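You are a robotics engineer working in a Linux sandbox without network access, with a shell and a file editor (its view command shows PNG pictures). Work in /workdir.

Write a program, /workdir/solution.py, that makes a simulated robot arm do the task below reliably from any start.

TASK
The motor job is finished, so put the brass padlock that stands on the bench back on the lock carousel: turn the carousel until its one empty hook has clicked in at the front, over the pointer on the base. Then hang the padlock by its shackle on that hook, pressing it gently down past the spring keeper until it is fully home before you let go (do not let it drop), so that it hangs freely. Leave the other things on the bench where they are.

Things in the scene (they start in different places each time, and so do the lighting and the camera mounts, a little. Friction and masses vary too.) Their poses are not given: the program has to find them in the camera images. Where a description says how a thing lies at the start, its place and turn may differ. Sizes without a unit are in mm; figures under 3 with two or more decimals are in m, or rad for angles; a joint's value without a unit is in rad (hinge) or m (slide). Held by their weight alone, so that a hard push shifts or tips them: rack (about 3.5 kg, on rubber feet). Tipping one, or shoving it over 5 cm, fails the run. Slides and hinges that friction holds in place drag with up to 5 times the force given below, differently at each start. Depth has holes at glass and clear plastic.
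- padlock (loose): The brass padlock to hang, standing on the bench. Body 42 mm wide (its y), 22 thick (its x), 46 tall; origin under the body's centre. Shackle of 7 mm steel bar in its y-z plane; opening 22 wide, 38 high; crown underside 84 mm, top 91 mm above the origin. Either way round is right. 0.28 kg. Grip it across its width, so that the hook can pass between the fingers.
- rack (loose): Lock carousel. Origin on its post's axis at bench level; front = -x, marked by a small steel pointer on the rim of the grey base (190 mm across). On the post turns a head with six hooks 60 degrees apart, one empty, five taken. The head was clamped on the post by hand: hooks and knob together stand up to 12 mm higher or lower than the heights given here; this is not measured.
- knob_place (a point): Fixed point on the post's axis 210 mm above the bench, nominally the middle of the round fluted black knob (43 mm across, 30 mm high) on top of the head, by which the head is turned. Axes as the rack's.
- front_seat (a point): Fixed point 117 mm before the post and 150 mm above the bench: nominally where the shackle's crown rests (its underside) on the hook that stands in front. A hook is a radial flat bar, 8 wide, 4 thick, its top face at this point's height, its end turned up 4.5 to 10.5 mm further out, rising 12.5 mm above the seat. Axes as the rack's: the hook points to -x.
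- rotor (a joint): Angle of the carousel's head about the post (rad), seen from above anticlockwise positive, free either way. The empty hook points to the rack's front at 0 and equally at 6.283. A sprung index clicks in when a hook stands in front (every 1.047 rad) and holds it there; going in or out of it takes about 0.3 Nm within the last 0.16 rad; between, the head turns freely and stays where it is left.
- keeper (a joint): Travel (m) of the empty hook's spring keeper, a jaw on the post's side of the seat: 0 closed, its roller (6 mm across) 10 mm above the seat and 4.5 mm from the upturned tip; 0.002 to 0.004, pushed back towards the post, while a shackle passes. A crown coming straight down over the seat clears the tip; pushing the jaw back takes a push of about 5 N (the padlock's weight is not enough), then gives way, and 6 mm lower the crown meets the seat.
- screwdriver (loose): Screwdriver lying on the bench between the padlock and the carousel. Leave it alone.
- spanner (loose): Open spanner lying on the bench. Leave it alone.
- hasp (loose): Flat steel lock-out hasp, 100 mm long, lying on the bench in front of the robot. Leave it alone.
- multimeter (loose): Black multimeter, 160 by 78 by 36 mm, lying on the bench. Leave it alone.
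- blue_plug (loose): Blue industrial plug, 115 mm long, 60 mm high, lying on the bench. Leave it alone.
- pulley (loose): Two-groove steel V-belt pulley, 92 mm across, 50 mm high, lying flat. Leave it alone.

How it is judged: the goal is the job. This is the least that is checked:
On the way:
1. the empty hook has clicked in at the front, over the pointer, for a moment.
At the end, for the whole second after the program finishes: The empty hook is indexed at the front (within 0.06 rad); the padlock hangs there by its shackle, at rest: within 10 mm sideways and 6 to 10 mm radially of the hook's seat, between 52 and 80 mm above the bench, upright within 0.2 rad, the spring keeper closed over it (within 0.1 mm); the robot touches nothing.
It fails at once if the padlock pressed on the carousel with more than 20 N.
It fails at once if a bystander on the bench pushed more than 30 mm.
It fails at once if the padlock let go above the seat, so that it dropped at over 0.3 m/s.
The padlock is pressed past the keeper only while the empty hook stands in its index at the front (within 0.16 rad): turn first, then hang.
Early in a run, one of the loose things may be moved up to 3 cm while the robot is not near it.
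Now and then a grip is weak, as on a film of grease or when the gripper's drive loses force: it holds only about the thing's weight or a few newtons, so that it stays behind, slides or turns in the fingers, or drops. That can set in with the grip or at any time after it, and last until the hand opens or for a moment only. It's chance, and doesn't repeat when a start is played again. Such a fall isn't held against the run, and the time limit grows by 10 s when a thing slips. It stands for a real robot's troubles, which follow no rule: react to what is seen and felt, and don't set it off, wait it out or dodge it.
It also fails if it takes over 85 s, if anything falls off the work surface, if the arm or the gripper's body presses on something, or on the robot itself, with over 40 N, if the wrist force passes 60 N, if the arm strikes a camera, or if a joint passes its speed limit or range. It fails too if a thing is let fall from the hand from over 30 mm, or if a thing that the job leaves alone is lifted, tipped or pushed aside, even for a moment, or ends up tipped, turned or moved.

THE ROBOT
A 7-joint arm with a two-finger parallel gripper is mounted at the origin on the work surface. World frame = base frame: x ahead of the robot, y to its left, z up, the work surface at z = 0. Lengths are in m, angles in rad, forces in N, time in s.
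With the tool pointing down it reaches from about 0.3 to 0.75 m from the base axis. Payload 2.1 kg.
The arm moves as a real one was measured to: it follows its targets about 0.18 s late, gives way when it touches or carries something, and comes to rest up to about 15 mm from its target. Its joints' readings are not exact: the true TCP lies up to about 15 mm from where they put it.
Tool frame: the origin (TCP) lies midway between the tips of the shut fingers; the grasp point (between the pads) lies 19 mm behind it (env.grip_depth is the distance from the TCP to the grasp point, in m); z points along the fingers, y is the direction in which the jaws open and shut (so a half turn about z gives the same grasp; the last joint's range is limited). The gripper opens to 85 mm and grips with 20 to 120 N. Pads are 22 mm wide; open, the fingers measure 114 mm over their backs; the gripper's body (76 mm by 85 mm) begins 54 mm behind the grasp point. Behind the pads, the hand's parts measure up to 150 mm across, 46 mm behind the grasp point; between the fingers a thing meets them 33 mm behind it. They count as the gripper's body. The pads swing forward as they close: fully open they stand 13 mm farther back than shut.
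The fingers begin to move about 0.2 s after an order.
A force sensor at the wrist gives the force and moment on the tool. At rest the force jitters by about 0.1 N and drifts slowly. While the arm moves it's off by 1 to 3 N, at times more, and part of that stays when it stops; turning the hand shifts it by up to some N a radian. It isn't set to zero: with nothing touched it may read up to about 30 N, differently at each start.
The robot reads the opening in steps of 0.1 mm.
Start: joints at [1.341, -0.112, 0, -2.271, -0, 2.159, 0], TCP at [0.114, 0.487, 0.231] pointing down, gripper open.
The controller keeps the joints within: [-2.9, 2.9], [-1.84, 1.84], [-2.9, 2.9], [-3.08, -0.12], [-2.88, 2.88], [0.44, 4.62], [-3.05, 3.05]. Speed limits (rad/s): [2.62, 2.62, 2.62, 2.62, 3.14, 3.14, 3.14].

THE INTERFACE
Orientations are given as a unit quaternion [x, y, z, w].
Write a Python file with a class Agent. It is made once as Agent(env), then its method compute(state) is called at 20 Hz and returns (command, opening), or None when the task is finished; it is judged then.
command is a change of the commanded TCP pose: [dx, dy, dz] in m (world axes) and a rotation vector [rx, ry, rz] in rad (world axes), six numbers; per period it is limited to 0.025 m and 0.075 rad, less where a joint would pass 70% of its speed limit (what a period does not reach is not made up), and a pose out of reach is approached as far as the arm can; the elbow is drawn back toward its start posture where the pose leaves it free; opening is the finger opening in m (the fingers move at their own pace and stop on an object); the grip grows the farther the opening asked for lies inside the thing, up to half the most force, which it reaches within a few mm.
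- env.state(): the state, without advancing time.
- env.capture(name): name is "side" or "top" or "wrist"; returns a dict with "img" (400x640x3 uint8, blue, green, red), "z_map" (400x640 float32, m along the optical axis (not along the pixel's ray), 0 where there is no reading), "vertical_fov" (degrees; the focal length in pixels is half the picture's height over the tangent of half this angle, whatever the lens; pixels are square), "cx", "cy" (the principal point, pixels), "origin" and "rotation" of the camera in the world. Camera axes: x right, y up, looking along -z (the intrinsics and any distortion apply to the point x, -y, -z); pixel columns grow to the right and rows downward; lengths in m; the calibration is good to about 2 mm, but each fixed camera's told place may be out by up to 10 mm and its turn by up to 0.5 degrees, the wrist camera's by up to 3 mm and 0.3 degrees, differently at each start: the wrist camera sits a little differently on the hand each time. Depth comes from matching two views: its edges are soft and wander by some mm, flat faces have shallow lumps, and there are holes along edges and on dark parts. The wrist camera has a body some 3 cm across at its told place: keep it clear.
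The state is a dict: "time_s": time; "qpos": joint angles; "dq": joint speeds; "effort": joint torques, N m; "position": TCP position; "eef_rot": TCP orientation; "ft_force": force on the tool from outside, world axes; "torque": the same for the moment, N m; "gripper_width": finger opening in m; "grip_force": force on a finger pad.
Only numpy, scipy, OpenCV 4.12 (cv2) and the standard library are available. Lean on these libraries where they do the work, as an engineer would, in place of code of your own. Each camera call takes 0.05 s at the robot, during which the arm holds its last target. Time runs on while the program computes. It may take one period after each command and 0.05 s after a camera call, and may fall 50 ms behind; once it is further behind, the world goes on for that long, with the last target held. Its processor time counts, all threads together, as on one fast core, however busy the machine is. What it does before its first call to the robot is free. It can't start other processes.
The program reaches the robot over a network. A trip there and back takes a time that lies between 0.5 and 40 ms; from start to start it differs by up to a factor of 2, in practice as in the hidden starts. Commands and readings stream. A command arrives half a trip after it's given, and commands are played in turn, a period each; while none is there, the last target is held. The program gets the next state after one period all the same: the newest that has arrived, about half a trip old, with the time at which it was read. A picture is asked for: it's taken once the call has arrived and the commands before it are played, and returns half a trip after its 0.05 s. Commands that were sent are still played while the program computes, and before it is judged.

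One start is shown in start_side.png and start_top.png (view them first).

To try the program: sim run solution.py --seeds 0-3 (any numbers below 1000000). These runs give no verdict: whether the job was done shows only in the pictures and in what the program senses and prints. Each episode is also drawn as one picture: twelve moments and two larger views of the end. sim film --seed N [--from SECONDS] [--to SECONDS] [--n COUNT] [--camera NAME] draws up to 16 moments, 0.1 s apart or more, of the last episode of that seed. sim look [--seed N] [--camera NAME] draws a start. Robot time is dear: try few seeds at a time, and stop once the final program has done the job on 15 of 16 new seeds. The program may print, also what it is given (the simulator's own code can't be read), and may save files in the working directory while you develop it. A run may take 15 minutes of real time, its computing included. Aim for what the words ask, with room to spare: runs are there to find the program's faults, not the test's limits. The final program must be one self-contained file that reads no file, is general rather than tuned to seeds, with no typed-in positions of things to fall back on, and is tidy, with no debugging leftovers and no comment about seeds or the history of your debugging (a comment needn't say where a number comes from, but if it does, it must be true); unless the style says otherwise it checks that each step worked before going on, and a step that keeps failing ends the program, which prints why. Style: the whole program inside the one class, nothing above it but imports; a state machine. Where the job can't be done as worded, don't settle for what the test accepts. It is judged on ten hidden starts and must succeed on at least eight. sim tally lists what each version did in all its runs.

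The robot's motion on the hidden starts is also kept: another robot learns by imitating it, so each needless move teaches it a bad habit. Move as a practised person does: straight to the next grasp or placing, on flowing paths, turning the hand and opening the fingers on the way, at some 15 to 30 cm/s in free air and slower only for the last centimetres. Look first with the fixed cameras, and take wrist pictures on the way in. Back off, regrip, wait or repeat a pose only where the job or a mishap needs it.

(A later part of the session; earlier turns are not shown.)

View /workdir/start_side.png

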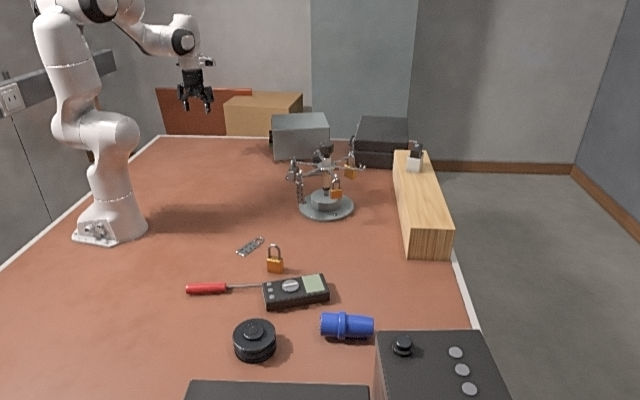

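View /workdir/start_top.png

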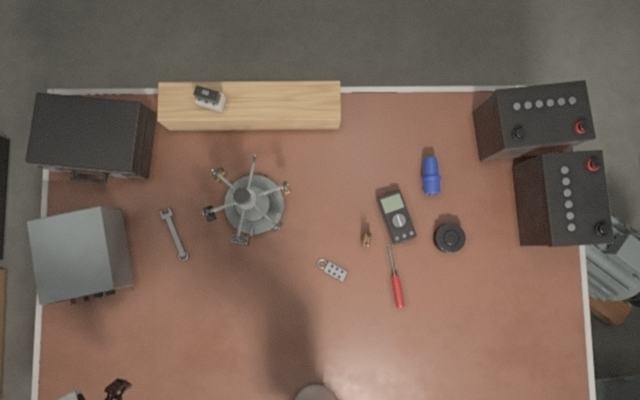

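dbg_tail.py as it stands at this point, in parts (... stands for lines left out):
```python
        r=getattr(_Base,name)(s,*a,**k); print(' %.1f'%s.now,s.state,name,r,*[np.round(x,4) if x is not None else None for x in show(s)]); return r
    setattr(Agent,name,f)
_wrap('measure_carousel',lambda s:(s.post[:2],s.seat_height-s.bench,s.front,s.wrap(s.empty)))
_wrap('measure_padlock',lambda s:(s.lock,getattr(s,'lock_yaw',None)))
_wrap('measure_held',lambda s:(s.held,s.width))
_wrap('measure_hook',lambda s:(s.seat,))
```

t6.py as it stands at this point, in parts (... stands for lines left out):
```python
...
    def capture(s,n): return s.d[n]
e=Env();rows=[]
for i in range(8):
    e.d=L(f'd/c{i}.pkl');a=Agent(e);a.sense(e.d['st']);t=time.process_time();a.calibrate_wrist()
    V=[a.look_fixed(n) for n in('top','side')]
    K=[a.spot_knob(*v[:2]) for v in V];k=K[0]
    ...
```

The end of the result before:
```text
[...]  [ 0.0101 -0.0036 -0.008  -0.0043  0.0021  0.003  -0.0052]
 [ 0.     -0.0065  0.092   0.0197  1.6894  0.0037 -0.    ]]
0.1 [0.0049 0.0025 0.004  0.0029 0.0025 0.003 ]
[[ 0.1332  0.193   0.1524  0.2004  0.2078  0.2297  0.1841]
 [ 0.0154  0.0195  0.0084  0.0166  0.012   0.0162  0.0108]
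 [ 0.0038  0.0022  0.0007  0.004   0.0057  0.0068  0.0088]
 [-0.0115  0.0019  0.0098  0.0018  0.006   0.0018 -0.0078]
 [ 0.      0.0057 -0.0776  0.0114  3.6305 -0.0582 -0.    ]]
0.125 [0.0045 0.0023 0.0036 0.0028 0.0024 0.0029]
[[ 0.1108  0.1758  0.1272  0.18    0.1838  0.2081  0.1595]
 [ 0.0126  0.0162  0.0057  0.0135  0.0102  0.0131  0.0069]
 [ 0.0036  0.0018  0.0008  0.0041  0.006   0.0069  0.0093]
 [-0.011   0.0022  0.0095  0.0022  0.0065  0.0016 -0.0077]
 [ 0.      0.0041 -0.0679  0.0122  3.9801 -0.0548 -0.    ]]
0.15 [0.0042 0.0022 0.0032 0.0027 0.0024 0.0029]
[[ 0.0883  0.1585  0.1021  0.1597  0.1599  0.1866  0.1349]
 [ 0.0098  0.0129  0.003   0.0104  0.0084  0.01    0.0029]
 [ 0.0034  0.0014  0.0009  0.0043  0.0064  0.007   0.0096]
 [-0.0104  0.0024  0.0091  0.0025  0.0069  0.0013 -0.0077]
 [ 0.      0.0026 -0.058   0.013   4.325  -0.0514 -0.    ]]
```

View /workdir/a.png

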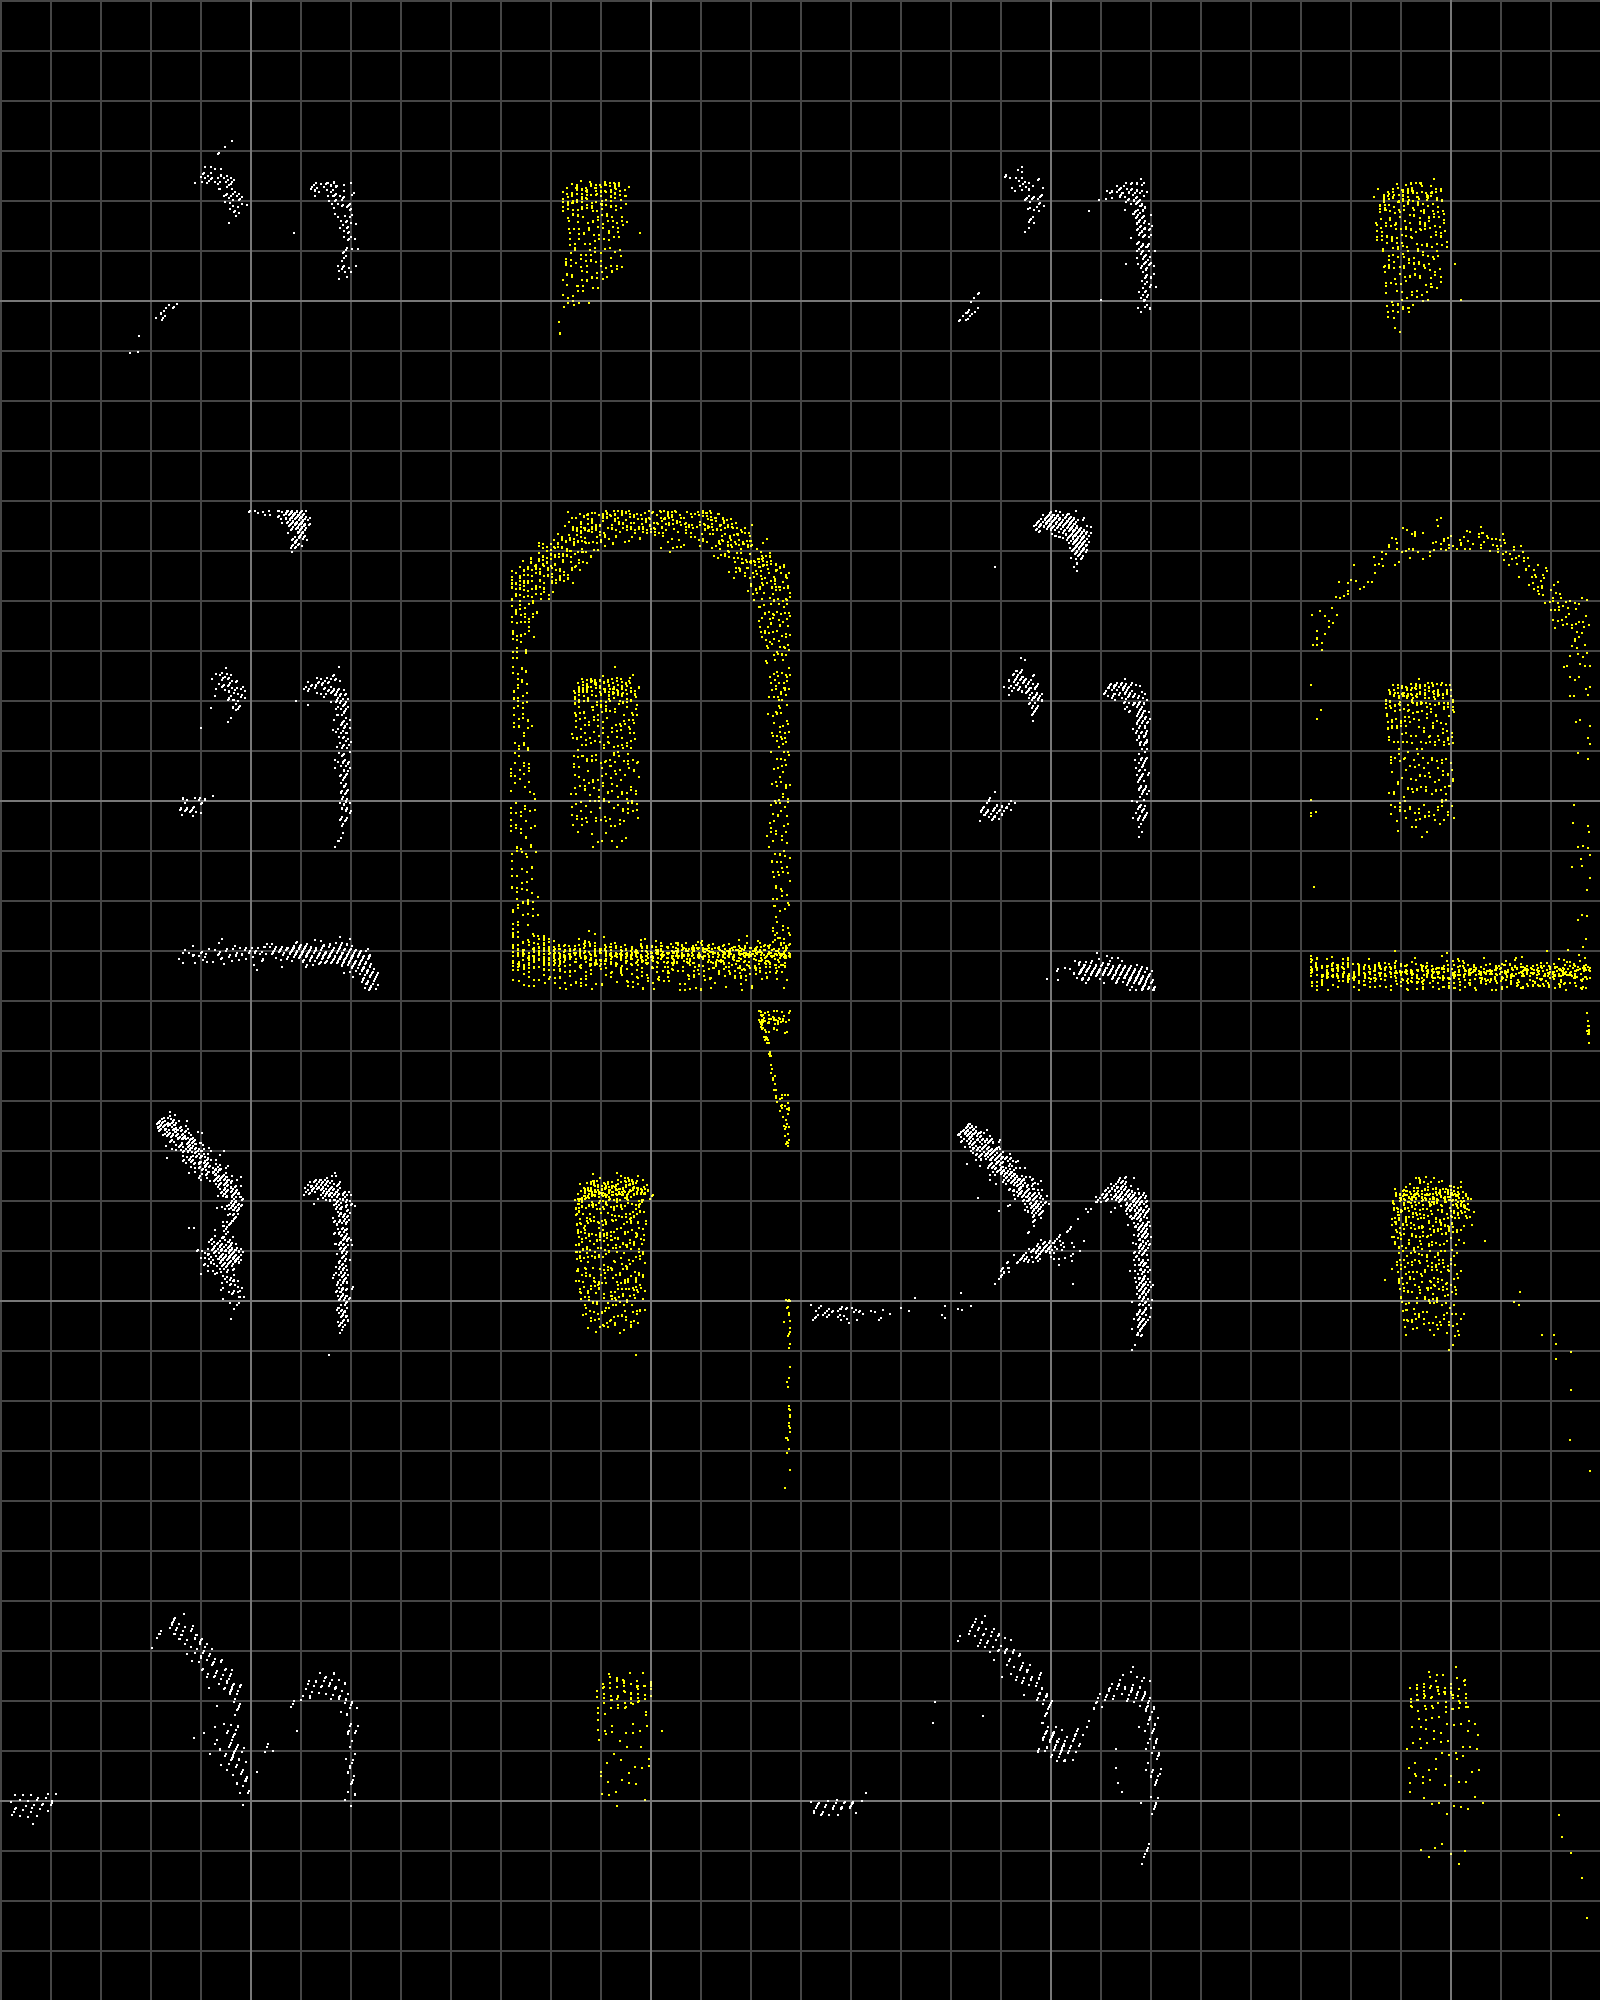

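```bash
cd /workdir; cp solution.py v1.py; cat > solution.py <<'E'
import cv2
import numpy as np
from scipy import ndimage
from scipy.optimize import least_squares
from scipy.spatial.transform import Rotation


class Agent:
    """Turns the carousel's empty hook to the front and hangs the brass padlock on it.

    A state machine: each state is a method do_<state>, called once a period, that returns the
    next state's name, or None to stay; self.fresh is true on its first call.
    A hand pose is [x, y, z, yaw, pitch] of the TCP; at pitch 0 the fingers point straight down.
    """

    PERIOD = 0.05
    TRIES = 4

    # The arm: modified Denavit-Hartenberg table, and how its joints trail their targets.
    LINK_A = (0, 0, 0, 0.0825, -0.0825, 0, 0.088)
    LINK_D = (0.333, 0, 0.316, 0, 0.384, 0, 0)
    LINK_TWIST = (0, -1, 1, 1, -1, 1, 1)  # quarter turns
    STICTION = np.array([0.0025, 0.0025, 0.001, 0.0038, 0.006, 0.0045, 0.013])  # rad
    EXTRA_LAG = np.array([0, 0.05, 0, 0.055, 0.045, 0.085, 0.04])  # s, beyond DELAYS
    DELAYS = np.array([0.16, 0.24, 0.32])
    SPEED, TURN_RATE = 0.28, 1.35
    PAD_HALF_WIDTH = 0.011

    # The carousel.
    HOOK_STEP = np.pi / 3
    SEAT_RADIUS = 0.117
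    KNOB_OVER_SEAT = 0.075  # the knob's top face
    TIP_OUT, TIP_RISE = 0.0105, 0.0125  # the upturned tip's outer face and top, from the seat

    # The padlock, in its own frame.
    BODY_HALF = np.array([0.011, 0.021, 0.023])
    BODY_CENTRE = np.array([0, 0, 0.023])
    ARCH_HEIGHT, ARCH_RADIUS, BAR_RADIUS = 0.073, 0.0145, 0.0035
    CROWN = np.array([0, 0, 0.084])  # its underside
    GRIP = np.array([0, 0, 0.051])  # the TCP, with the pads on the shackle's legs

    # How the job is done.
    KNOB_OPENING, LOCK_OPENING, SQUEEZE = 0.075, 0.064, 0.012
    WIND_UP = 0.045  # rad by which the index holds the wrist back
    THREAD_START, THREAD_HEIGHT, PRESS_OUT = 0.036, 0.024, 0.001
    HOME_HEIGHT = 0.003  # a crown lower than this over the seat has passed the keeper
    SEAT_FORCE, JAM_FORCE, BUMP_FORCE = 5.0, 12.0, 6.0

    def __init__(self, env):
        self.env = env
        self.state, self.fresh, self.since = "survey", True, 0.0
        self.failures = {}
        self.opening = 0.085
        self.front = None
        self.held = None
        self.ref = None

    def compute(self, state):
        self.sense(state)
        while self.state != "end":
            following = getattr(self, "do_" + self.state)()
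            self.fresh = following is not None
            if following is None:
                return self.servo(), self.opening
            self.state, self.since = following, self.now
        return None

    def retry(self, why, state):
        """Names the state that mends a failed step, or ends the program if it keeps failing."""
        self.failures[why] = self.failures.get(why, 0) + 1
        if self.failures[why] >= self.TRIES:
            return self.give_up(why)
        print("Trying again:", why)
        return state

    @staticmethod
    def give_up(why):
        print("Giving up:", why)
        return "end"

    @property
    def elapsed(self):
        return self.now - self.since

    # ------------------------------------------------------------------ states: the carousel

    def do_survey(self):
        views = [self.look_fixed("top"), self.look_fixed("side")]
        knobs = [self.spot_knob(points, area) for points, area, _ in views]
        if knobs[0] is None:
            return self.retry("the top camera does not show the carousel", "survey")
        self.post, self.seat_height = knobs[0] * [1, 1, 0], knobs[0][2] - self.KNOB_OVER_SEAT
        if not self.spot_padlock(views):
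            return self.retry("the fixed cameras do not show the padlock", "survey")
        hooks = self.hook_phase(views[0][0], self.post, self.seat_height) + self.HOOK_STEP * np.arange(6)
        loads = sum(self.hook_loads(points, area, knob, self.seat_height, hooks)
                    for (points, area, _), knob in zip(views, knobs) if knob is not None)
        self.empty = hooks[np.argmin(loads)]
        self.turn = self.wrap(np.arctan2(-self.post[1], -self.post[0]) - self.empty)
        self.calibrate_wrist()
        return "view_carousel"

    def do_view_carousel(self):
        if self.fresh:
            self.opening = self.KNOB_OPENING
            self.move(self.over_post(0.14), self.knob_yaw(), 0)
        if self.time_to_go > 0:
            return None
        self.look_wrist()
        if not self.measure_carousel() or self.front is None:
            return self.retry("the wrist camera does not show hooks and pointer", "shift_view")
        return "reach_knob"

    def do_shift_view(self):
        """A bar can hide the pointer: look past it from one side."""
        if self.fresh:
            self.move(self.over_post(0.14), self.goal[3] - np.copysign(0.5, self.goal[3]), 0)
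        if not self.arrived(0.01):
            return None
        self.look_wrist()
        if not self.measure_carousel() or self.front is None:
            return self.retry("the wrist camera does not show hooks and pointer", "shift_view")
        return "reach_knob"

    def do_reach_knob(self):
        if self.fresh:
            shortest = self.wrap(self.front - self.empty)
            self.turn += self.wrap(shortest - self.turn)
            if abs(self.turn) > np.pi + 0.6:
                self.turn = shortest
            self.move(np.r_[self.post[:2], self.goal[2]], self.knob_yaw(spare=0.5), speed=0.12)
            self.move(self.over_post(0.049), speed=0.2, least=self.time_to_go + 0.25)
        return "grip_knob" if self.arrived(0.002) else None

    def do_grip_knob(self):
        if self.fresh:
            self.opening, self.contact = self.SQUEEZE, "held"
        if not self.fingers_stopped():
            return None
        if not 0.036 < self.width < 0.048:
            return self.retry("the fingers did not close on the knob", "leave_knob")
        return "turn_head"

    def do_turn_head(self):
        way = np.sign(self.turn)
        if self.fresh:
            self.yaw_at_grip = self.yaw
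            self.move(yaw=self.yaw + self.turn + way * self.WIND_UP)
        if self.time_to_go > 0:
            return None
        short = way * self.wrap(self.yaw_at_grip + self.turn - self.yaw)
        overrun = way * (self.ref[3] - self.yaw_at_grip - self.turn)
        if short > 0.02 and overrun < 0.2:
            if self.settled:
                self.moves.append(np.array([[0, 0, 0, way * 0.012, 0]]))
            return None
        self.empty += self.turn
        return "leave_knob"

    def do_leave_knob(self):
        self.opening = self.KNOB_OPENING
        return "check_index" if self.width > 0.047 else None

    def do_check_index(self):
        if self.fresh:
            self.contact = None
            self.move(self.over_post(0.115))
        if self.time_to_go > 0:
            return None
        self.look_wrist()
        if not self.measure_carousel():
            return self.retry("the wrist camera does not show hooks and pointer", "recheck_index")
        self.turn = self.wrap(self.front - self.empty)
        if abs(self.turn) > 0.05:
            return self.retry("the empty hook has not clicked in at the front", "reach_knob")
        return "view_padlock"

    def do_recheck_index(self):
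        if self.fresh:
            self.move(self.over_post(0.115), self.goal[3] - np.copysign(0.5, self.goal[3]), 0)
        return "check_index" if self.settled else None

    # ------------------------------------------------------------------ states: fetching the padlock

    def do_view_padlock(self):
        if self.fresh:
            self.opening = self.LOCK_OPENING
            over = np.r_[self.lock_place[:2], self.lock_place[2] + 0.135]
            via = np.r_[(self.goal[:2] + 2 * over[:2]) / 3, max(self.goal[2], over[2])]
            self.move(over, self.lock_yaw(), 0, via=[via])
        if self.time_to_go > 0:
            return None
        self.look_wrist()
        if not self.measure_padlock():
            return self.retry("the padlock is not where it was seen", "search")
        return "reach_padlock" if self.lock_attitude.as_matrix()[2, 2] > 0.95 else "reach_fallen"

    def do_reach_padlock(self):
        if self.fresh:
            grip = self.lock_place + self.lock_attitude.apply(self.GRIP)
            yaw = self.goal[3] + self.wrap(self.lock_yaw() - self.goal[3], np.pi)
            self.move(np.r_[grip[:2], self.goal[2]], yaw, 0, speed=0.12)
            self.move(grip, speed=0.18, least=self.time_to_go + 0.3)
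        return "grip_padlock" if self.arrived(0.003) else None

    def do_grip_padlock(self):
        if self.fresh:
            self.opening, self.contact = self.SQUEEZE, "held"
        if not self.fingers_stopped():
            return None
        self.contact = None
        if not 0.03 < self.width < 0.045:
            return self.retry("the fingers did not close on the padlock", "let_go")
        self.held = self.GRIP, Rotation.from_euler("x", np.pi)
        self.picked_at = self.tcp
        return "thread" if self.lock_place[2] > self.seat_height - 0.1 and self.near_seat(self.tcp) else "lift"

    def do_lift(self):
        if self.fresh:
            self.move(np.r_[self.goal[:2], max(self.crown_pose(0, self.THREAD_HEIGHT)[0][2], self.goal[2] + 0.03)])
        if self.lost():
            return self.retry("the padlock slipped from the fingers", "let_go")
        if self.tcp[2] < self.picked_at[2] + 0.012 and self.elapsed < 2:
            return None
        self.look_wrist()
        if not self.measure_held() or self.slid() > 0.008:
            return self.retry("the padlock slides in the fingers", "put_back")
        return "carry"

    def do_put_back(self):
        if self.fresh:
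            self.brake()
            self.look_at = None
            self.move(self.picked_at + [0, 0, 0.003], speed=0.12)
        return "let_go" if self.settled else None

    def do_carry(self):
        if self.fresh:
            position, yaw, pitch = self.crown_pose(self.THREAD_START, self.THREAD_HEIGHT, aside=0.004)
            self.move(position, yaw, pitch, via=self.way_round(position))
        if self.lost():
            return self.retry("the padlock slipped from the fingers", "let_go")
        if self.time_to_go > 0 or np.linalg.norm(self.expected[:3] - self.ref[:3]) > 0.003:
            return None
        self.look_wrist()
        if not self.measure_held():
            return self.retry("the padlock is not seen in the fingers", "carry")
        if not self.measure_hook():
            return self.retry("the hook's tip is not seen", "find_hook")
        return "thread"

    def do_find_hook(self):
        """Takes the padlock up over the carousel to measure that anew, and down again before it."""
        if self.fresh:
            self.move(np.r_[self.goal[:2], self.seat_height + 0.15])
            self.looked = False
        if self.lost():
            return self.retry("the padlock slipped from the fingers", "let_go")
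        if not self.arrived(0.01):
            return None
        if not self.looked:
            self.looked = True
            self.move(self.over_post(0.15) + 0.07 * self.heading(self.empty))
            return None
        self.look_wrist()
        if not self.measure_carousel():
            return self.give_up("the carousel is not where it was")
        if abs(self.wrap(self.front - self.empty)) > 0.1:
            return self.give_up("the empty hook has left the front")
        return "come_down"

    def do_come_down(self):
        if self.fresh:
            position, yaw, pitch = self.crown_pose(self.THREAD_START + 0.015, self.THREAD_HEIGHT)
            self.move(position, yaw, pitch, via=[np.r_[position[:2], self.goal[2]]] * 2, speed=0.2)
        return "carry" if self.time_to_go < 0.2 else None

    # ------------------------------------------------------------------ states: hanging it

    def do_thread(self):
        if self.fresh:
            self.tare()
            out = self.along_across(self.crown(self.goal)[None], self.seat, self.empty)[0][0]
            self.move(*self.crown_pose(out, self.THREAD_HEIGHT))
            self.move(*self.crown_pose(self.PRESS_OUT, self.THREAD_HEIGHT), speed=0.055)
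        if self.lost():
            return self.retry("the padlock slipped from the fingers", "let_go")
        if np.linalg.norm(self.force[:2]) > self.BUMP_FORCE:
            return self.retry("the padlock bumped into the hook", "back_off")
        if self.time_to_go > 0:
            return None
        self.look_wrist()
        if not (self.measure_held() and self.measure_hook()):
            return self.retry("the hook is not seen through the shackle", "back_off")
        return "press"

    def do_back_off(self):
        if self.fresh:
            self.halt()
            self.move(self.goal[:3] + self.THREAD_START * self.heading(self.empty), speed=0.06)
        return "carry" if self.settled else None

    def do_press(self):
        if self.fresh:
            self.move(np.r_[self.crown_pose(self.PRESS_OUT, 0)[0][:2], self.goal[2]])
            self.move(self.crown_pose(self.PRESS_OUT, -0.028)[0], speed=0.025)
        if self.lost():
            return self.retry("the padlock slipped from the fingers", "let_go")
        height = self.crown_height()
        if height < self.TIP_RISE + 0.003:
            self.contact = "pressing"
        seated = height < self.HOME_HEIGHT and self.force[2] > self.SEAT_FORCE
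        if seated or self.force[2] > self.JAM_FORCE or height < -0.008 or self.settled:
            self.halt()
            return "check_seat"
        return None

    def do_check_seat(self):
        if self.fresh:
            return None
        self.look_wrist()
        if not (self.measure_held() and self.measure_hook()):
            return self.retry("the hook is not seen through the shackle", "ease_up")
        if self.crown_height() < self.HOME_HEIGHT:
            return "let_go"
        if self.force[2] > 0.75 * self.JAM_FORCE:
            return self.retry("the shackle jams over the keeper", "ease_up")
        return self.retry("the padlock gives way in the fingers", "press")

    def do_ease_up(self):
        if self.fresh:
            self.move(np.r_[self.goal[:2], self.tcp[2] + 0.006], speed=0.04)
        if not self.settled:
            return None
        self.contact = None
        return "press"

    def do_let_go(self):
        if self.fresh:
            self.opening, self.held = self.LOCK_OPENING, None
            if self.contact == "pressing":
                self.move(np.r_[self.goal[:2], self.tcp[2]])
            else:
                self.brake()
        if self.width < 0.05:
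            return None
        self.contact = None
        return "withdraw" if self.near_seat(self.tcp, 0.03) else "search"

    def do_withdraw(self):
        if self.fresh:
            self.move(np.r_[self.goal[:2], self.seat_height + 0.06], speed=0.18)
        if not self.settled:
            return None
        self.look_wrist()
        if not self.measure_hung():
            return self.retry("the padlock is not on the hook", "search")
        if (self.lock_place + self.lock_attitude.apply(self.CROWN))[2] > self.seat_height + self.HOME_HEIGHT + 0.001:
            return self.retry("the padlock rests on the keeper", "reach_padlock")
        return "watch"

    def do_watch(self):
        if self.elapsed < 2.5:
            if not self.fresh:
                self.look_wrist()
                self.measure_hung()
            return None
        print("The padlock hangs on the front hook.")
        return "end"

    # ------------------------------------------------------------------ states: a dropped padlock

    def do_search(self):
        return self.give_up("lost")

    def do_reach_fallen(self):
        return self.give_up("fallen")

    # ------------------------------------------------------------------ planning

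    def over_post(self, above_seat):
        return np.r_[self.post[:2], self.seat_height + above_seat]

    @property
    def seat(self):
        return self.over_post(0) + self.SEAT_RADIUS * self.heading(self.empty)

    def near_seat(self, point, within=0.02):
        return np.linalg.norm((point - self.seat)[:2]) < within

    def knob_yaw(self, spare=0.0):
        """The hand's yaw nearest to the present one that leaves the wrist room for the turn."""
        room = max(1.4, abs(self.turn) / 2) + spare
        return np.clip(self.goal[3], -room - min(self.turn, 0), room - max(self.turn, 0))

    def lock_yaw(self):
        """Of the two yaws that grip the padlock across its width, the one more on the way to the hook."""
        x, y, _ = self.lock_attitude.apply([0, 1, 0])
        between = np.clip((self.goal[3] + self.wrap(self.empty + np.pi)) / 2, -0.9, 0.4)
        return between + self.wrap(np.arctan2(y, x) + np.pi / 2 - between, np.pi)

    def crown(self, pose):
        """Where the held padlock's crown is with the hand at this pose."""
        return pose[:3] + self.attitude(pose).apply(self.held[0] + self.held[1].apply(self.CROWN))

    def crown_height(self):
        return self.crown(np.r_[self.tcp, self.expected[3:]])[2] - self.seat_height

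    def crown_pose(self, out, up, aside=0.0):
        """Hand position, yaw and pitch that hold the padlock upright, its crown so far from the seat."""
        yaw, pitch, _ = (Rotation.from_euler("z", self.empty + np.pi) * self.held[1].inv()).as_euler("ZYX")
        crown = self.seat + out * self.heading(self.empty) + aside * self.heading(self.empty - np.pi / 2) + [0, 0, up]
        return crown - self.crown(np.array([0, 0, 0, yaw, pitch])), yaw, pitch

    def way_round(self, target):
        """Control points of the least curved path to the target that stays clear of the hung locks."""
        start = self.goal[:3]
        if np.linalg.norm(target - start) < 0.06:
            return []
        outward = self.heading(self.empty)
        others = self.post + 0.122 * np.array([self.heading(self.empty + k * self.HOOK_STEP) for k in range(1, 6)])
        for bulge in np.arange(0, 0.3, 0.02):
            side = (start - target) - outward * ((start - target) @ outward)
            via = [target + 0.65 * side + (0.03 + 0.6 * bulge) * outward * (bulge > 0)
                   + (bulge == 0) * 0.5 * outward * ((start - target) @ outward),
                   target + 0.2 * side + (0.035 + 0.5 * bulge) * outward]
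            path = self.bezier([start, *via, target], np.linspace(0.15, 1, 30))
            if np.linalg.norm(path[:, None, :2] - others[:, :2], axis=2).min() > 0.09:
                break
        return via

    def lost(self):
        return self.width < 0.028

    def slid(self):
        return np.linalg.norm(self.held[0] - self.GRIP)

    # ------------------------------------------------------------------ geometry

    @staticmethod
    def wrap(angle, period=2 * np.pi):
        return (angle + period / 2) % period - period / 2

    @staticmethod
    def heading(angle):
        return np.array([np.cos(angle), np.sin(angle), 0.0])

    @staticmethod
    def attitude(pose):
        return Rotation.from_euler("ZYX", [pose[3], pose[4], np.pi])

    @staticmethod
    def along_across(points, centre, angle):
        x, y = points[:, 0] - centre[0], points[:, 1] - centre[1]
        return x * np.cos(angle) + y * np.sin(angle), y * np.cos(angle) - x * np.sin(angle)

    @staticmethod
    def flat_distance(points, centre):
        return np.hypot(points[:, 0] - centre[0], points[:, 1] - centre[1])

    @staticmethod
    def bezier(corners, t):
        return BPoly(np.array(corners)[:, None], [0, 1])(t)

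    def jacobian(self):
        frame, columns = np.eye(4), []
        for q, a, d, twist in zip(self.joints, self.LINK_A, self.LINK_D, self.LINK_TWIST):
            c, s, ct, st = np.cos(q), np.sin(q), 1 - abs(twist), twist
            frame = frame @ [[c, -s, 0, a], [s * ct, c * ct, -st, -st * d],
                             [s * st, c * st, ct, ct * d], [0, 0, 0, 1]]
            columns.append(np.r_[np.cross(frame[:3, 2], self.tcp - frame[:3, 3]), frame[:3, 2]])
        return np.array(columns).T

    # ------------------------------------------------------------------ motion and touch

    def sense(self, state):
        self.now, self.joints = state["time_s"], state["qpos"]
        self.tcp, self.hand = state["position"], Rotation.from_quat(state["eef_rot"])
        self.yaw, self.width = self.hand.as_euler("ZYX")[0], state["gripper_width"]
        if self.ref is None:
            self.ref = np.r_[self.tcp, self.yaw, 0.0]
            self.sent_position, self.sent_attitude = self.tcp, self.hand
            self.moves, self.history, self.forces, self.widths = [], [], [], []
            self.level, self.level_goal = np.zeros(3), np.zeros(3)
            self.trim, self.joint_way = np.zeros(6), np.zeros(7)
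            self.contact, self.moved_at = None, self.now
        self.forces = self.forces[-3:] + [state["ft_force"]]
        self.widths = self.widths[-2:] + [self.width]
        self.history = self.history[-12:] + [(self.now - self.PERIOD, self.ref)]
        times, refs = zip(*self.history)
        self.expected = np.array([np.interp(self.now - self.DELAYS, times, axis).mean() for axis in np.transpose(refs)])

    @property
    def goal(self):
        return self.ref + sum(steps.sum(axis=0) for steps in self.moves)

    @property
    def time_to_go(self):
        return max((len(steps) for steps in self.moves), default=0) * self.PERIOD

    @property
    def settled(self):
        """True once the arm has had time to follow its target."""
        return not self.moves and np.abs((self.ref - self.expected) / [1, 1, 1, 15, 15]).max() < 0.001

    def arrived(self, within):
        """True once the hand is at its goal (height counts half), or has had its time to get there."""
        off = np.linalg.norm((self.tcp - self.ref[:3]) * [1, 1, 0.5])
        return self.settled and (off < within or self.now - self.moved_at > 1.2)

    def fingers_stopped(self):
        return self.elapsed > 0.35 and np.ptp(self.widths) < 0.0005 and (self.width < 0.055 or self.elapsed > 1.2)

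    def move(self, position=None, yaw=None, pitch=None, via=(), speed=SPEED, least=0.4):
        """Adds a smooth stroke on top of those under way, so that corners are rounded."""
        goal = self.goal
        path = self.bezier([goal[:3], *via, goal[:3] if position is None else position], np.linspace(0, 1, 60))
        length = np.r_[0, np.cumsum(np.linalg.norm(np.diff(path, axis=0), axis=1) + 1e-9)]
        turn = np.array([0 if yaw is None else yaw - goal[3], 0 if pitch is None else pitch - goal[4]])
        cruise = max(length[-1] / speed, np.linalg.norm(turn) / self.TURN_RATE)
        ramp = np.clip(cruise, 0.2, 0.45)
        duration = max(cruise + ramp, least)
        t = np.arange(self.PERIOD / 2, duration, self.PERIOD)
        pace = 1 - np.cos(np.pi * np.minimum(np.minimum(t, duration - t) / ramp, 1))
        done = np.r_[0, np.cumsum(pace)] / pace.sum()
        places = [np.interp(done * length[-1], length, axis) for axis in path.T]
        self.moves.append(np.diff(np.c_[np.transpose(places), np.outer(done, turn)], axis=0))

    def brake(self):
        """Brings the strokes under way to a gentle stop."""
        if self.moves:
            self.moves = [np.outer(np.linspace(0.8, 0.2, 4), sum(steps[0] for steps in self.moves))]

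    def halt(self):
        """Stops at once: drops the strokes under way, and the lead that the target has on the arm."""
        self.moves = [(self.expected - self.ref)[None]]

    def servo(self):
        """The next command: the planned pose, plus what makes up for the joints' friction and lag.

        Errors are not corrected in a direction in which the hand is in contact.
        """
        before = self.ref
        if self.moves:
            self.moved_at = self.now
            self.ref = self.ref + sum(steps[0] for steps in self.moves)
            self.moves = [steps[1:] for steps in self.moves if len(steps) > 1]
        self.level += 0.2 * (self.level_goal - self.level)
        unlevel = Rotation.from_rotvec(-self.level)

        jacobian = self.jacobian()
        step = np.r_[(self.ref - before)[:3], (self.attitude(self.ref) * self.attitude(before).inv()).as_rotvec()]
        joint_step = np.linalg.pinv(jacobian) @ step
        if not self.contact:
            self.joint_way = np.clip(self.joint_way + joint_step / 0.002, -1, 1)
        error = np.r_[self.expected[:3] - self.tcp, (unlevel * self.attitude(self.expected) * self.hand.inv()).as_rotvec()]
        error *= {None: 1, "pressing": np.array([1, 1, 0, 1, 1, 1]), "held": 0}[self.contact]
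        lead = np.linalg.norm((self.ref - self.expected) * [1, 1, 1, 0.1, 0.3])
        bound = np.repeat([0.015, 0.05], 3)
        self.trim = np.clip(self.trim + 2.2 * self.PERIOD * error / (1 + (lead / 0.04) ** 2), -bound, bound)
        extra = self.trim + 0.3 * np.clip(error, -bound, bound) + jacobian @ (
            self.STICTION * self.joint_way + self.EXTRA_LAG * joint_step / self.PERIOD * (self.contact != "pressing"))

        shift = self.ref[:3] + extra[:3] - self.sent_position
        wanted = Rotation.from_rotvec(extra[3:]) * unlevel * self.attitude(self.ref)
        turn = (wanted * self.sent_attitude.inv()).as_rotvec()
        shift *= 0.024 / max(np.linalg.norm(shift), 0.024)
        turn *= 0.074 / max(np.linalg.norm(turn), 0.074)
        self.sent_position = self.sent_position + shift
        self.sent_attitude = Rotation.from_rotvec(turn) * self.sent_attitude
        return np.r_[shift, turn]

    def tare(self):
        self.force_zero = np.mean(self.forces, axis=0)

    @property
    def force(self):
        return np.mean(self.forces[-2:], axis=0) - self.force_zero

    # ------------------------------------------------------------------ pictures

    @staticmethod
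    def unproject(picture):
        """World points, pixels and areas of the depth readings, without those smeared across an edge."""
        depth, window = picture["z_map"], np.ones((3, 3), np.uint8)
        span = cv2.dilate(depth, window) - cv2.erode(np.where(depth > 0, depth, np.float32(9)), window)
        rows, columns = np.nonzero((depth > 0) & (span < 0.05 * depth))
        z = depth[rows, columns]
        size = z * np.tan(np.radians(picture["vertical_fov"]) / 2) / (depth.shape[0] / 2)
        local = np.array([(columns - picture["cx"]) * size, (picture["cy"] - rows) * size, -z])
        points = (Rotation.from_quat(picture["rotation"]).as_matrix() @ local).T + picture["origin"]
        return points, (rows, columns), size ** 2

    @staticmethod
    def bench_plane(points):
        """Slopes and offset of the bench, z = a x + b y + c."""
        sample = points[::37]
        terms = np.c_[sample[:, :2], np.ones(len(sample))]
        plane = np.zeros(3)
        for band in (0.025, 0.012, 0.006, 0.004, 0.003):
            on = np.abs(sample[:, 2] - terms @ plane) < band
            plane = np.linalg.lstsq(terms[on], sample[on, 2], rcond=None)[0]
        return plane

    @staticmethod
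    def is_brass(picture, pixels):
        hsv = cv2.cvtColor(picture["img"], cv2.COLOR_BGR2HSV)
        return cv2.inRange(hsv, (13, 105, 40), (30, 255, 255))[pixels] > 0

    @staticmethod
    def clusters(points, cell):
        """Index arrays of the groups of points that hang together, seen from above."""
        if not len(points):
            return []
        cells = tuple(((points[:, :2] - points[:, :2].min(axis=0)) / cell).astype(int).T)
        grid = np.zeros(np.max(cells, axis=1) + 1, bool)
        grid[cells] = True
        labels, count = ndimage.label(grid, np.ones((3, 3)))
        return [np.nonzero(labels[cells] == label)[0] for label in range(1, count + 1)]

    def look_fixed(self, name):
        """What a fixed camera sees over the bench within reach; z is the height above the bench."""
        picture = self.env.capture(name)
        points, pixels, area = self.unproject(picture)
        reach = (points[:, 0] > 0.15) & (points[:, 0] < 0.85) & (np.abs(points[:, 1]) < 0.55)
        plane = self.bench_plane(points[reach])
        points[:, 2] -= points[:, :2] @ plane[:2] + plane[2]
        keep = reach & (points[:, 2] > 0.01)
        return points[keep], area[keep], self.is_brass(picture, pixels)[keep]

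    def calibrate_wrist(self):
        """Finds from the open finger pads how the wrist camera sits on the hand."""
        picture = self.env.capture("wrist")
        self.lens_position = self.hand.inv().apply(picture["origin"] - self.tcp)
        self.lens_attitude = self.hand.inv() * Rotation.from_quat(picture["rotation"])
        local = (self.unproject(picture)[0] - self.tcp) @ self.hand.as_matrix()
        x, y, _ = local[(local[:, 2] < -0.022) & (local[:, 2] > -0.045)].T
        offsets = []
        for side in (-1, 1):
            face = np.median(y[(np.abs(x) < 0.005) & (np.abs(side * y - self.width / 2) < 0.01)])
            edge = np.median(x[(np.abs(side * (y - face) - 0.004) < 0.002) & (np.abs(x + 0.012) < 0.007)])
            offsets.append([edge + self.PAD_HALF_WIDTH, face, 0])
        self.lens_offset = np.nan_to_num(np.mean(offsets, axis=0))

    def look_wrist(self):
        """Takes a wrist picture, levelled about the TCP so that the bench is flat in it.

        Leaves the points above the bench in self.seen, and in the hand's frame in self.seen_local.
        The tilt is the error of the joints' readings, which the servo then takes out of the hand.
        """
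        picture = self.env.capture("wrist")
        hand = Rotation.from_quat(picture["rotation"]) * self.lens_attitude.inv()
        tcp = picture["origin"] - hand.apply(self.lens_position)
        points, pixels, area = self.unproject(picture)
        points -= hand.apply(self.lens_offset)
        a, b, c = self.bench_plane(points)
        keep = points[:, 2] - (points[:, :2] @ [a, b] + c) > 0.006
        self.level_goal = np.array([-b, a, 0])
        level = Rotation.from_rotvec(self.level_goal)
        self.bench = tcp[2] + level.apply([0, 0, c] - tcp)[2]
        self.seen_local = (points[keep] - tcp) @ hand.as_matrix()
        self.seen = self.seen_local @ (level * hand).as_matrix().T + tcp
        self.seen_area, self.seen_brass = area[keep], self.is_brass(picture, pixels)[keep]
        x, y, z = self.seen_local.T
        fingers = (z < 0.003) & (np.abs(x) < 0.022) & (np.abs(np.abs(y) - self.width / 2 - 0.028) < 0.03)
        palm = (z < -0.054) & (np.abs(x) < 0.045) & (np.abs(y) < 0.085)
        self.seen_clear = ~(fingers | palm)

    # ------------------------------------------------------------------ seeing the carousel

    def spot_knob(self, points, area):
        """The knob in a fixed camera's view: a small top at knob height with free air around it."""
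        high = np.nonzero((points[:, 2] > 0.19) & (points[:, 2] < 0.255))[0]
        best, best_area = None, 0.0004
        for group in self.clusters(points[high], 0.008):
            top = points[high[group]]
            centre = np.median(top, axis=0)
            radius = self.flat_distance(points, centre)
            crowded = area[(radius > 0.04) & (radius < 0.09) & (points[:, 2] > 0.09)].sum() > 0.006
            base = area[(radius < 0.1) & (points[:, 2] < 0.07)].sum() > 0.004
            size = area[high[group]].sum()
            if base and not crowded and best_area < size < 0.003:
                best, best_area = np.r_[centre[:2], np.percentile(top[:, 2], 75)], size
        return best

    def hook_phase(self, points, post, seat_height):
        x, y = (points[:, :2] - post[:2]).T
        radius = np.hypot(x, y)
        on = (radius > 0.04) & (radius < 0.135) & (np.abs(points[:, 2] - seat_height + 0.01) < 0.035)
        return np.angle(np.exp(6j * np.arctan2(y[on], x[on])).sum()) / 6

    def hook_loads(self, points, area, post, seat_height, hooks):
        """For each hook, the area seen hanging under it."""
        below = (points[:, 2] < seat_height - 0.015) & (points[:, 2] > seat_height - 0.075)
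        loads = []
        for angle in hooks:
            along, across = self.along_across(points[below], post, angle)
            loads.append(area[below][(np.abs(along - self.SEAT_RADIUS) < 0.02) & (np.abs(across) < 0.03)].sum())
        return np.array(loads)

    def measure_carousel(self):
        """Updates post, seat height, pointer and empty hook from the last wrist picture."""
        near = self.seen_clear & (self.flat_distance(self.seen, self.post) < 0.19)
        points, area = self.seen[near], self.seen_area[near]
        height = points[:, 2] - self.bench
        knob = points[(height > 0.2) & (height < 0.25) & (self.flat_distance(points, self.post) < 0.075)]
        if len(knob) < 300:
            return False
        top = knob[knob[:, 2] > np.percentile(knob[:, 2], 80) - 0.003]
        post, seat_height = top.mean(axis=0), np.median(top[:, 2]) - self.KNOB_OVER_SEAT

        radius = self.flat_distance(points, post)
        bars = points[(radius > 0.04) & (radius < 0.095) & (np.abs(points[:, 2] - seat_height) < 0.004)]
        if len(bars) < 300:
            return False
        phase = self.hook_phase(bars, post, seat_height)
        bars = bars[::len(bars) // 600 + 1]
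        angles = np.arctan2(bars[:, 1] - post[1], bars[:, 0] - post[0])
        spokes = np.round((angles - phase) / self.HOOK_STEP) * self.HOOK_STEP
        fit = least_squares(lambda p: self.along_across(bars, p, p[2] + spokes)[1], [*post[:2], phase],
                            loss="soft_l1", f_scale=0.004, x_scale=[1, 1, 15])
        if np.std(fit.fun) > 0.005:
            return False
        self.post, self.seat_height = np.r_[fit.x[:2], 0], np.median(bars[:, 2])
        self.find_pointer(points[height < 0.04])

        hooks = fit.x[2] + self.HOOK_STEP * np.arange(6)
        bare = hooks[self.hook_loads(points, area, self.post, self.seat_height, hooks) < 0.00008]
        ends = points[np.abs(points[:, 2] - self.seat_height - 0.005) < 0.012]
        in_view = [angle for angle in bare
                   if np.sum(self.flat_distance(ends, self.post + 0.122 * self.heading(angle)) < 0.006) > 15]
        if not len(bare):
            return False
        self.empty = min(in_view or bare, key=lambda angle: abs(self.wrap(angle - self.empty)))
        return True

    def find_pointer(self, points):
        """The pointer is the ridge that runs out to the rim of the base; a bar may hide part of it."""
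        radius = self.flat_distance(points, self.post)
        rim = points[(radius > 0.074) & (radius < 0.092)]
        if len(rim) < 200:
            return
        rise = rim[:, 2] - np.median(rim[:, 2])
        vote = np.where(np.abs(rise - 0.008) < 0.003, 1.0, -1.0 * (rise < 0.003))
        angles = np.arctan2(rim[:, 1] - self.post[1], rim[:, 0] - self.post[0])
        votes, edges = np.histogram(angles % (2 * np.pi), 1256, (0, 2 * np.pi), weights=vote)
        score = ndimage.gaussian_filter1d(ndimage.convolve1d(votes, np.ones(21), mode="wrap"), 1.5, mode="wrap")
        if score.max() > 20:
            self.front = self.wrap(edges[np.argmax(score)] + 0.0025)

    def measure_hook(self):
        """Corrects the carousel's place by the empty hook's upturned tip, seen past the held padlock."""
        along, across = self.along_across(self.seen, self.seat, self.empty)
        up = self.seen[:, 2] - self.seat_height
        near = np.nonzero(self.seen_clear & (np.abs(along - 0.012) < 0.012) & (np.abs(across) < 0.018)
                          & (np.abs(up - 0.008) < 0.012))[0]
        near = near[self.padlock_distance(self.seen_local[near], *self.held) > 0.0025]
        if len(near) < 60:
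            return False
        face = np.median(along[near][along[near] > np.percentile(along[near], 90) - 0.002])
        tip = near[np.abs(along[near] - face + 0.002) < 0.004]
        left, right = np.percentile(across[tip], [4, 96])
        bottom, top = np.percentile(up[tip], [4, 96])
        if len(tip) < 50 or not 0.003 < right - left < 0.011 or top - bottom < 0.005:
            return False
        self.post = (self.post + (face - self.TIP_OUT) * self.heading(self.empty)
                     + (left + right) / 2 * self.heading(self.empty + np.pi / 2))
        self.seat_height += top - self.TIP_RISE
        return True

    # ------------------------------------------------------------------ seeing the padlock

    def spot_padlock(self, views):
        """Places the padlock roughly: the largest patch of brass on the bench, clear of anything tall."""
        points, area, brass = (np.concatenate(part) for part in zip(*views))
        tall = points[points[:, 2] > 0.11]
        pick = brass & (points[:, 2] < 0.06)
        points, area = points[pick], area[pick]
        best, best_area = None, 0.00008
        for group in self.clusters(points, 0.012):
            centre, size = np.median(points[group], axis=0), area[group].sum()
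            if best_area < size < 0.006 and np.sum(self.flat_distance(tall, centre) < 0.04) < 10:
                best, best_area = centre, size
        if best is None:
            return False
        top = views[0][0]
        top = top[(top[:, 2] > 0.03) & (top[:, 2] < 0.1) & (self.flat_distance(top, best) < 0.06)]
        blobs = [top[group] for group in self.clusters(top, 0.005) if len(group) > 15]
        yaw = 0.0
        if blobs:
            blob = min(blobs, key=lambda blob: self.flat_distance(blob, best).mean())
            best, yaw = blob.mean(axis=0), self.narrow_way(blob)
        self.lock_place, self.lock_attitude = best * [1, 1, 0], Rotation.from_euler("z", yaw)
        return True

    @staticmethod
    def narrow_way(points):
        """The direction in which the points, seen from above, spread least."""
        x, y = np.linalg.eigh(np.cov(points[:, :2].T))[1][:, 0]
        return np.arctan2(y, x)

    def padlock_distance(self, points, place, attitude):
        """Signed distance of points from the surface of a padlock in the given pose."""
        local = (points - place) @ attitude.as_matrix()
        beyond = np.abs(local - self.BODY_CENTRE) - self.BODY_HALF
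        body = np.linalg.norm(np.maximum(beyond, 0), axis=1) + np.minimum(beyond.max(axis=1), 0)
        x, y, z = local.T
        off_arch = np.hypot(y, np.maximum(z - self.ARCH_HEIGHT, 0)) - self.ARCH_RADIUS
        into_body = np.minimum(z - 2 * self.BODY_HALF[2], 0)
        return np.minimum(body, np.sqrt(x ** 2 + off_arch ** 2 + into_body ** 2) - self.BAR_RADIUS)

    def fit_padlock(self, points, place, attitude):
        """Refines a guess of the padlock's pose; also returns the share of the points that lie on it."""
        points = points[::len(points) // 400 + 1]
        middle = place + attitude.apply(self.GRIP)

        def pose(change):
            turned = Rotation.from_rotvec(change[3:]) * attitude
            return middle + change[:3] - turned.apply(self.GRIP), turned

        change = np.zeros(6)
        for tolerance in (0.003, 0.001):
            fit = least_squares(lambda change: self.padlock_distance(points, *pose(change)), change, loss="cauchy",
                                f_scale=tolerance, x_scale=[0.003] * 3 + [0.1] * 3, max_nfev=12, ftol=3e-3)
            change = fit.x
        return *pose(change), np.mean(np.abs(fit.fun) < 0.002)

    def measure_padlock(self):
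        """Updates the pose of the padlock on the bench from the last wrist picture."""
        height = self.seen[:, 2] - self.bench
        near = self.seen_clear & (height < 0.13) & (self.flat_distance(self.seen, self.lock_place) < 0.11)
        brass = self.seen[near & self.seen_brass & (height < 0.06)]
        groups = self.clusters(brass, 0.004)
        if not groups:
            return False
        centre = np.median(brass[max(groups, key=len)], axis=0)
        points = self.seen[near & (height > 0.02) & (self.flat_distance(self.seen, centre) < 0.036)]
        arch = points[points[:, 2] - self.bench > 0.07]
        if len(arch) < 30:
            return False
        place, attitude, share = self.fit_padlock(
            points, np.r_[arch[:, :2].mean(axis=0), self.bench], Rotation.from_euler("z", self.narrow_way(arch)))
        if share < 0.55:
            return False
        self.lock_place, self.lock_attitude = place, attitude
        return True

    def measure_held(self):
        """Updates the padlock's pose in the hand's frame from the last wrist picture."""
        x, y, z = self.seen_local.T
        near = self.seen_clear & (np.abs(x) < 0.03) & (np.abs(y) < 0.025) & (z < 0.08)
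        brass = z[near & self.seen_brass & (np.abs(x) < 0.02) & (z > -0.015)]
        if len(brass) < 100:
            return False
        place, attitude = self.held
        body_top = (place + attitude.apply(2 * self.BODY_CENTRE))[2]
        place = place + [0, 0, np.percentile(brass, 10) - body_top]
        place, attitude, share = self.fit_padlock(self.seen_local[near & (z < place[2])], place, attitude)
        if share < 0.55:
            return False
        self.held = place, attitude
        return True

    def measure_hung(self):
        """Updates the pose of the padlock on the front hook from the last wrist picture."""
        along, across = self.along_across(self.seen, self.seat, self.empty)
        up = self.seen[:, 2] - self.seat_height
        hook = (np.abs(across) < 0.007) & (up > -0.008)
        points = self.seen[self.seen_clear & ~hook & (np.abs(along) < 0.028) & (np.abs(across) < 0.035) & (up > -0.085)]
        if len(points) < 200:
            return False
        place, attitude, share = self.fit_padlock(
            points, self.seat - self.CROWN + [0, 0, 0.003], Rotation.from_euler("z", self.empty))
        if share < 0.6:
            return False
        self.lock_place, self.lock_attitude = place, attitude
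        return True
E
sed -i 's/^from scipy.optimize/from scipy.interpolate import BPoly\nfrom scipy.optimize/' solution.py
python3 - <<'E'
s=open('dbg_tail.py').read()
s=s[:s.index("_wrap('measure_padlock'")]+'''_wrap('measure_padlock',lambda s:(s.lock_place,s.lock_attitude.as_euler('ZYX')))
_wrap('spot_padlock',lambda s:(s.lock_place,s.lock_attitude.as_euler('ZYX')))
_wrap('measure_hung',lambda s:((s.lock_place+s.lock_attitude.apply(s.CROWN)-s.seat)*1e3,s.lock_attitude.as_euler('ZYX')))
_wrap('measure_held',lambda s:(s.held[0]*1e3,(s.held[1]*Rotation.from_euler('x',np.pi)).as_rotvec(),s.width))
def _hk(s):
    c=s.crown(np.r_[s.tcp,s.expected[3:]]);return s.seat*1e3,np.r_[np.ravel(s.along_across(c[None],s.seat,s.empty)),c[2]-s.seat_height]*1e3
_wrap('measure_hook',_hk)
'''
open('dbg_tail.py','w').write(s)
E
cat > t6.py <<'E'
from u import *
from solution import Agent
np.set_printoptions(precision=3,suppress=True,linewidth=160)
class Env:
    def capture(s,n): return s.d[n]
e=Env()
for i,tr in enumerate([1,0,1,0,5,1,1,5]):
    e.d=L(f'd/c{i}.pkl');a=Agent(e);a.sense(e.d['st'])
    V=[a.look_fixed(n) for n in('top','side')]
    K=[a.spot_knob(*v[:2]) for v in V];k=K[0];a.post=k
    hooks=a.hook_phase(V[0][0],k,k[2]-.075)+np.arange(6)*np.pi/3
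    print(i,a.spot_padlock(V),a.lock_place,a.lock_attitude.as_rotvec()[2],hooks[0].round(2))
    o=[]
    for v,kk in zip(V,K):
        o.append(np.roll(a.hook_loads(v[0],v[1],kk,k[2]-.075,hooks)*1e6,-tr).round())
        P,A,_=v;h=k[2]-.075;m=(P[:,2]>.045)&(P[:,2]<h+.03);l=[]
        for an in hooks:
            al,ac=a.along_across(P[m],kk,an);l.append(A[m][(abs(al-.12)<.02)&(abs(ac)<.03)].sum())
        o.append(np.roll(l,-tr).round(6)*1e6)
    print('   ',*o)
E
python3 t6.py
```

```text
0 True [ 0.499 -0.277  0.   ] -2.4758578442316024 -0.47
    [ 60. 973. 555. 505.  94. 253.] [  85. 1379.  982.  925.  250.  469.] [  12.   27.  567. 1129.  951.  517.] [   0.   53.  592. 1181.  688.  560.]
1 True [ 0.451 -0.245  0.   ] -2.7462206813286567 -0.26
    [ 45. 670. 505. 689. 116. 154.] [  45.  970.  861. 1116.  203.  386.] [  0. 675. 222. 669. 603. 751.] [  0. 948. 233. 809. 885. 740.]
2 True [ 0.473 -0.234  0.   ] -2.0687288756429245 -0.25
    [102. 723. 406. 528.  42. 264.] [ 101. 1000.  905. 1012.  106.  510.] [   0.   69.  614. 1330. 1064.  512.] [   0.   93.  749. 1382.  770.  529.]
3 True [ 0.636 -0.249  0.   ] -2.1032228431094033 -0.09
    [ 85. 873. 493. 389.  93. 242.] [ 102. 1203.  978.  867.  190.  455.] [   0.  712.  551. 1186.  829.  752.] [   0.  958.  681. 1365. 1000.  777.]
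4 True [ 0.481 -0.264  0.   ] -1.3147697759817698 0.22
    [ 44. 710. 472. 664.  51. 253.] [  69.  934.  843. 1186.  118.  436.] [   0. 1027.  607. 1062.    0.  689.] [  26. 1231.  729. 1196.    0.  720.]
5 True [ 0.494 -0.208  0.   ] -2.9898065856908094 -0.51
    [168. 503. 348. 440. 209. 421.] [176. 789. 738. 814. 301. 681.] [   0.   19.  718. 1162. 1291.  558.] [   0.   28.  856. 1337. 1516.  600.]
6 True [ 0.379 -0.29   0.   ] -0.9951640912487367 0.5
    [ 44. 439. 312. 485. 253. 387.] [ 86. 740. 718. 908. 478. 586.] [   0.  647.  782. 1626.  429.  222.] [   0.  796.  895. 1640.  615.  312.]
7 True [ 0.552 -0.343  0.   ] 2.6881211647748824 0.37
    [ 55. 720. 418. 637.  72. 254.] [  81.  983.  759. 1119.  158.  446.] [  0. 903. 353. 931. 111. 691.] [  18. 1088.  411. 1058.  222.  663.]
```

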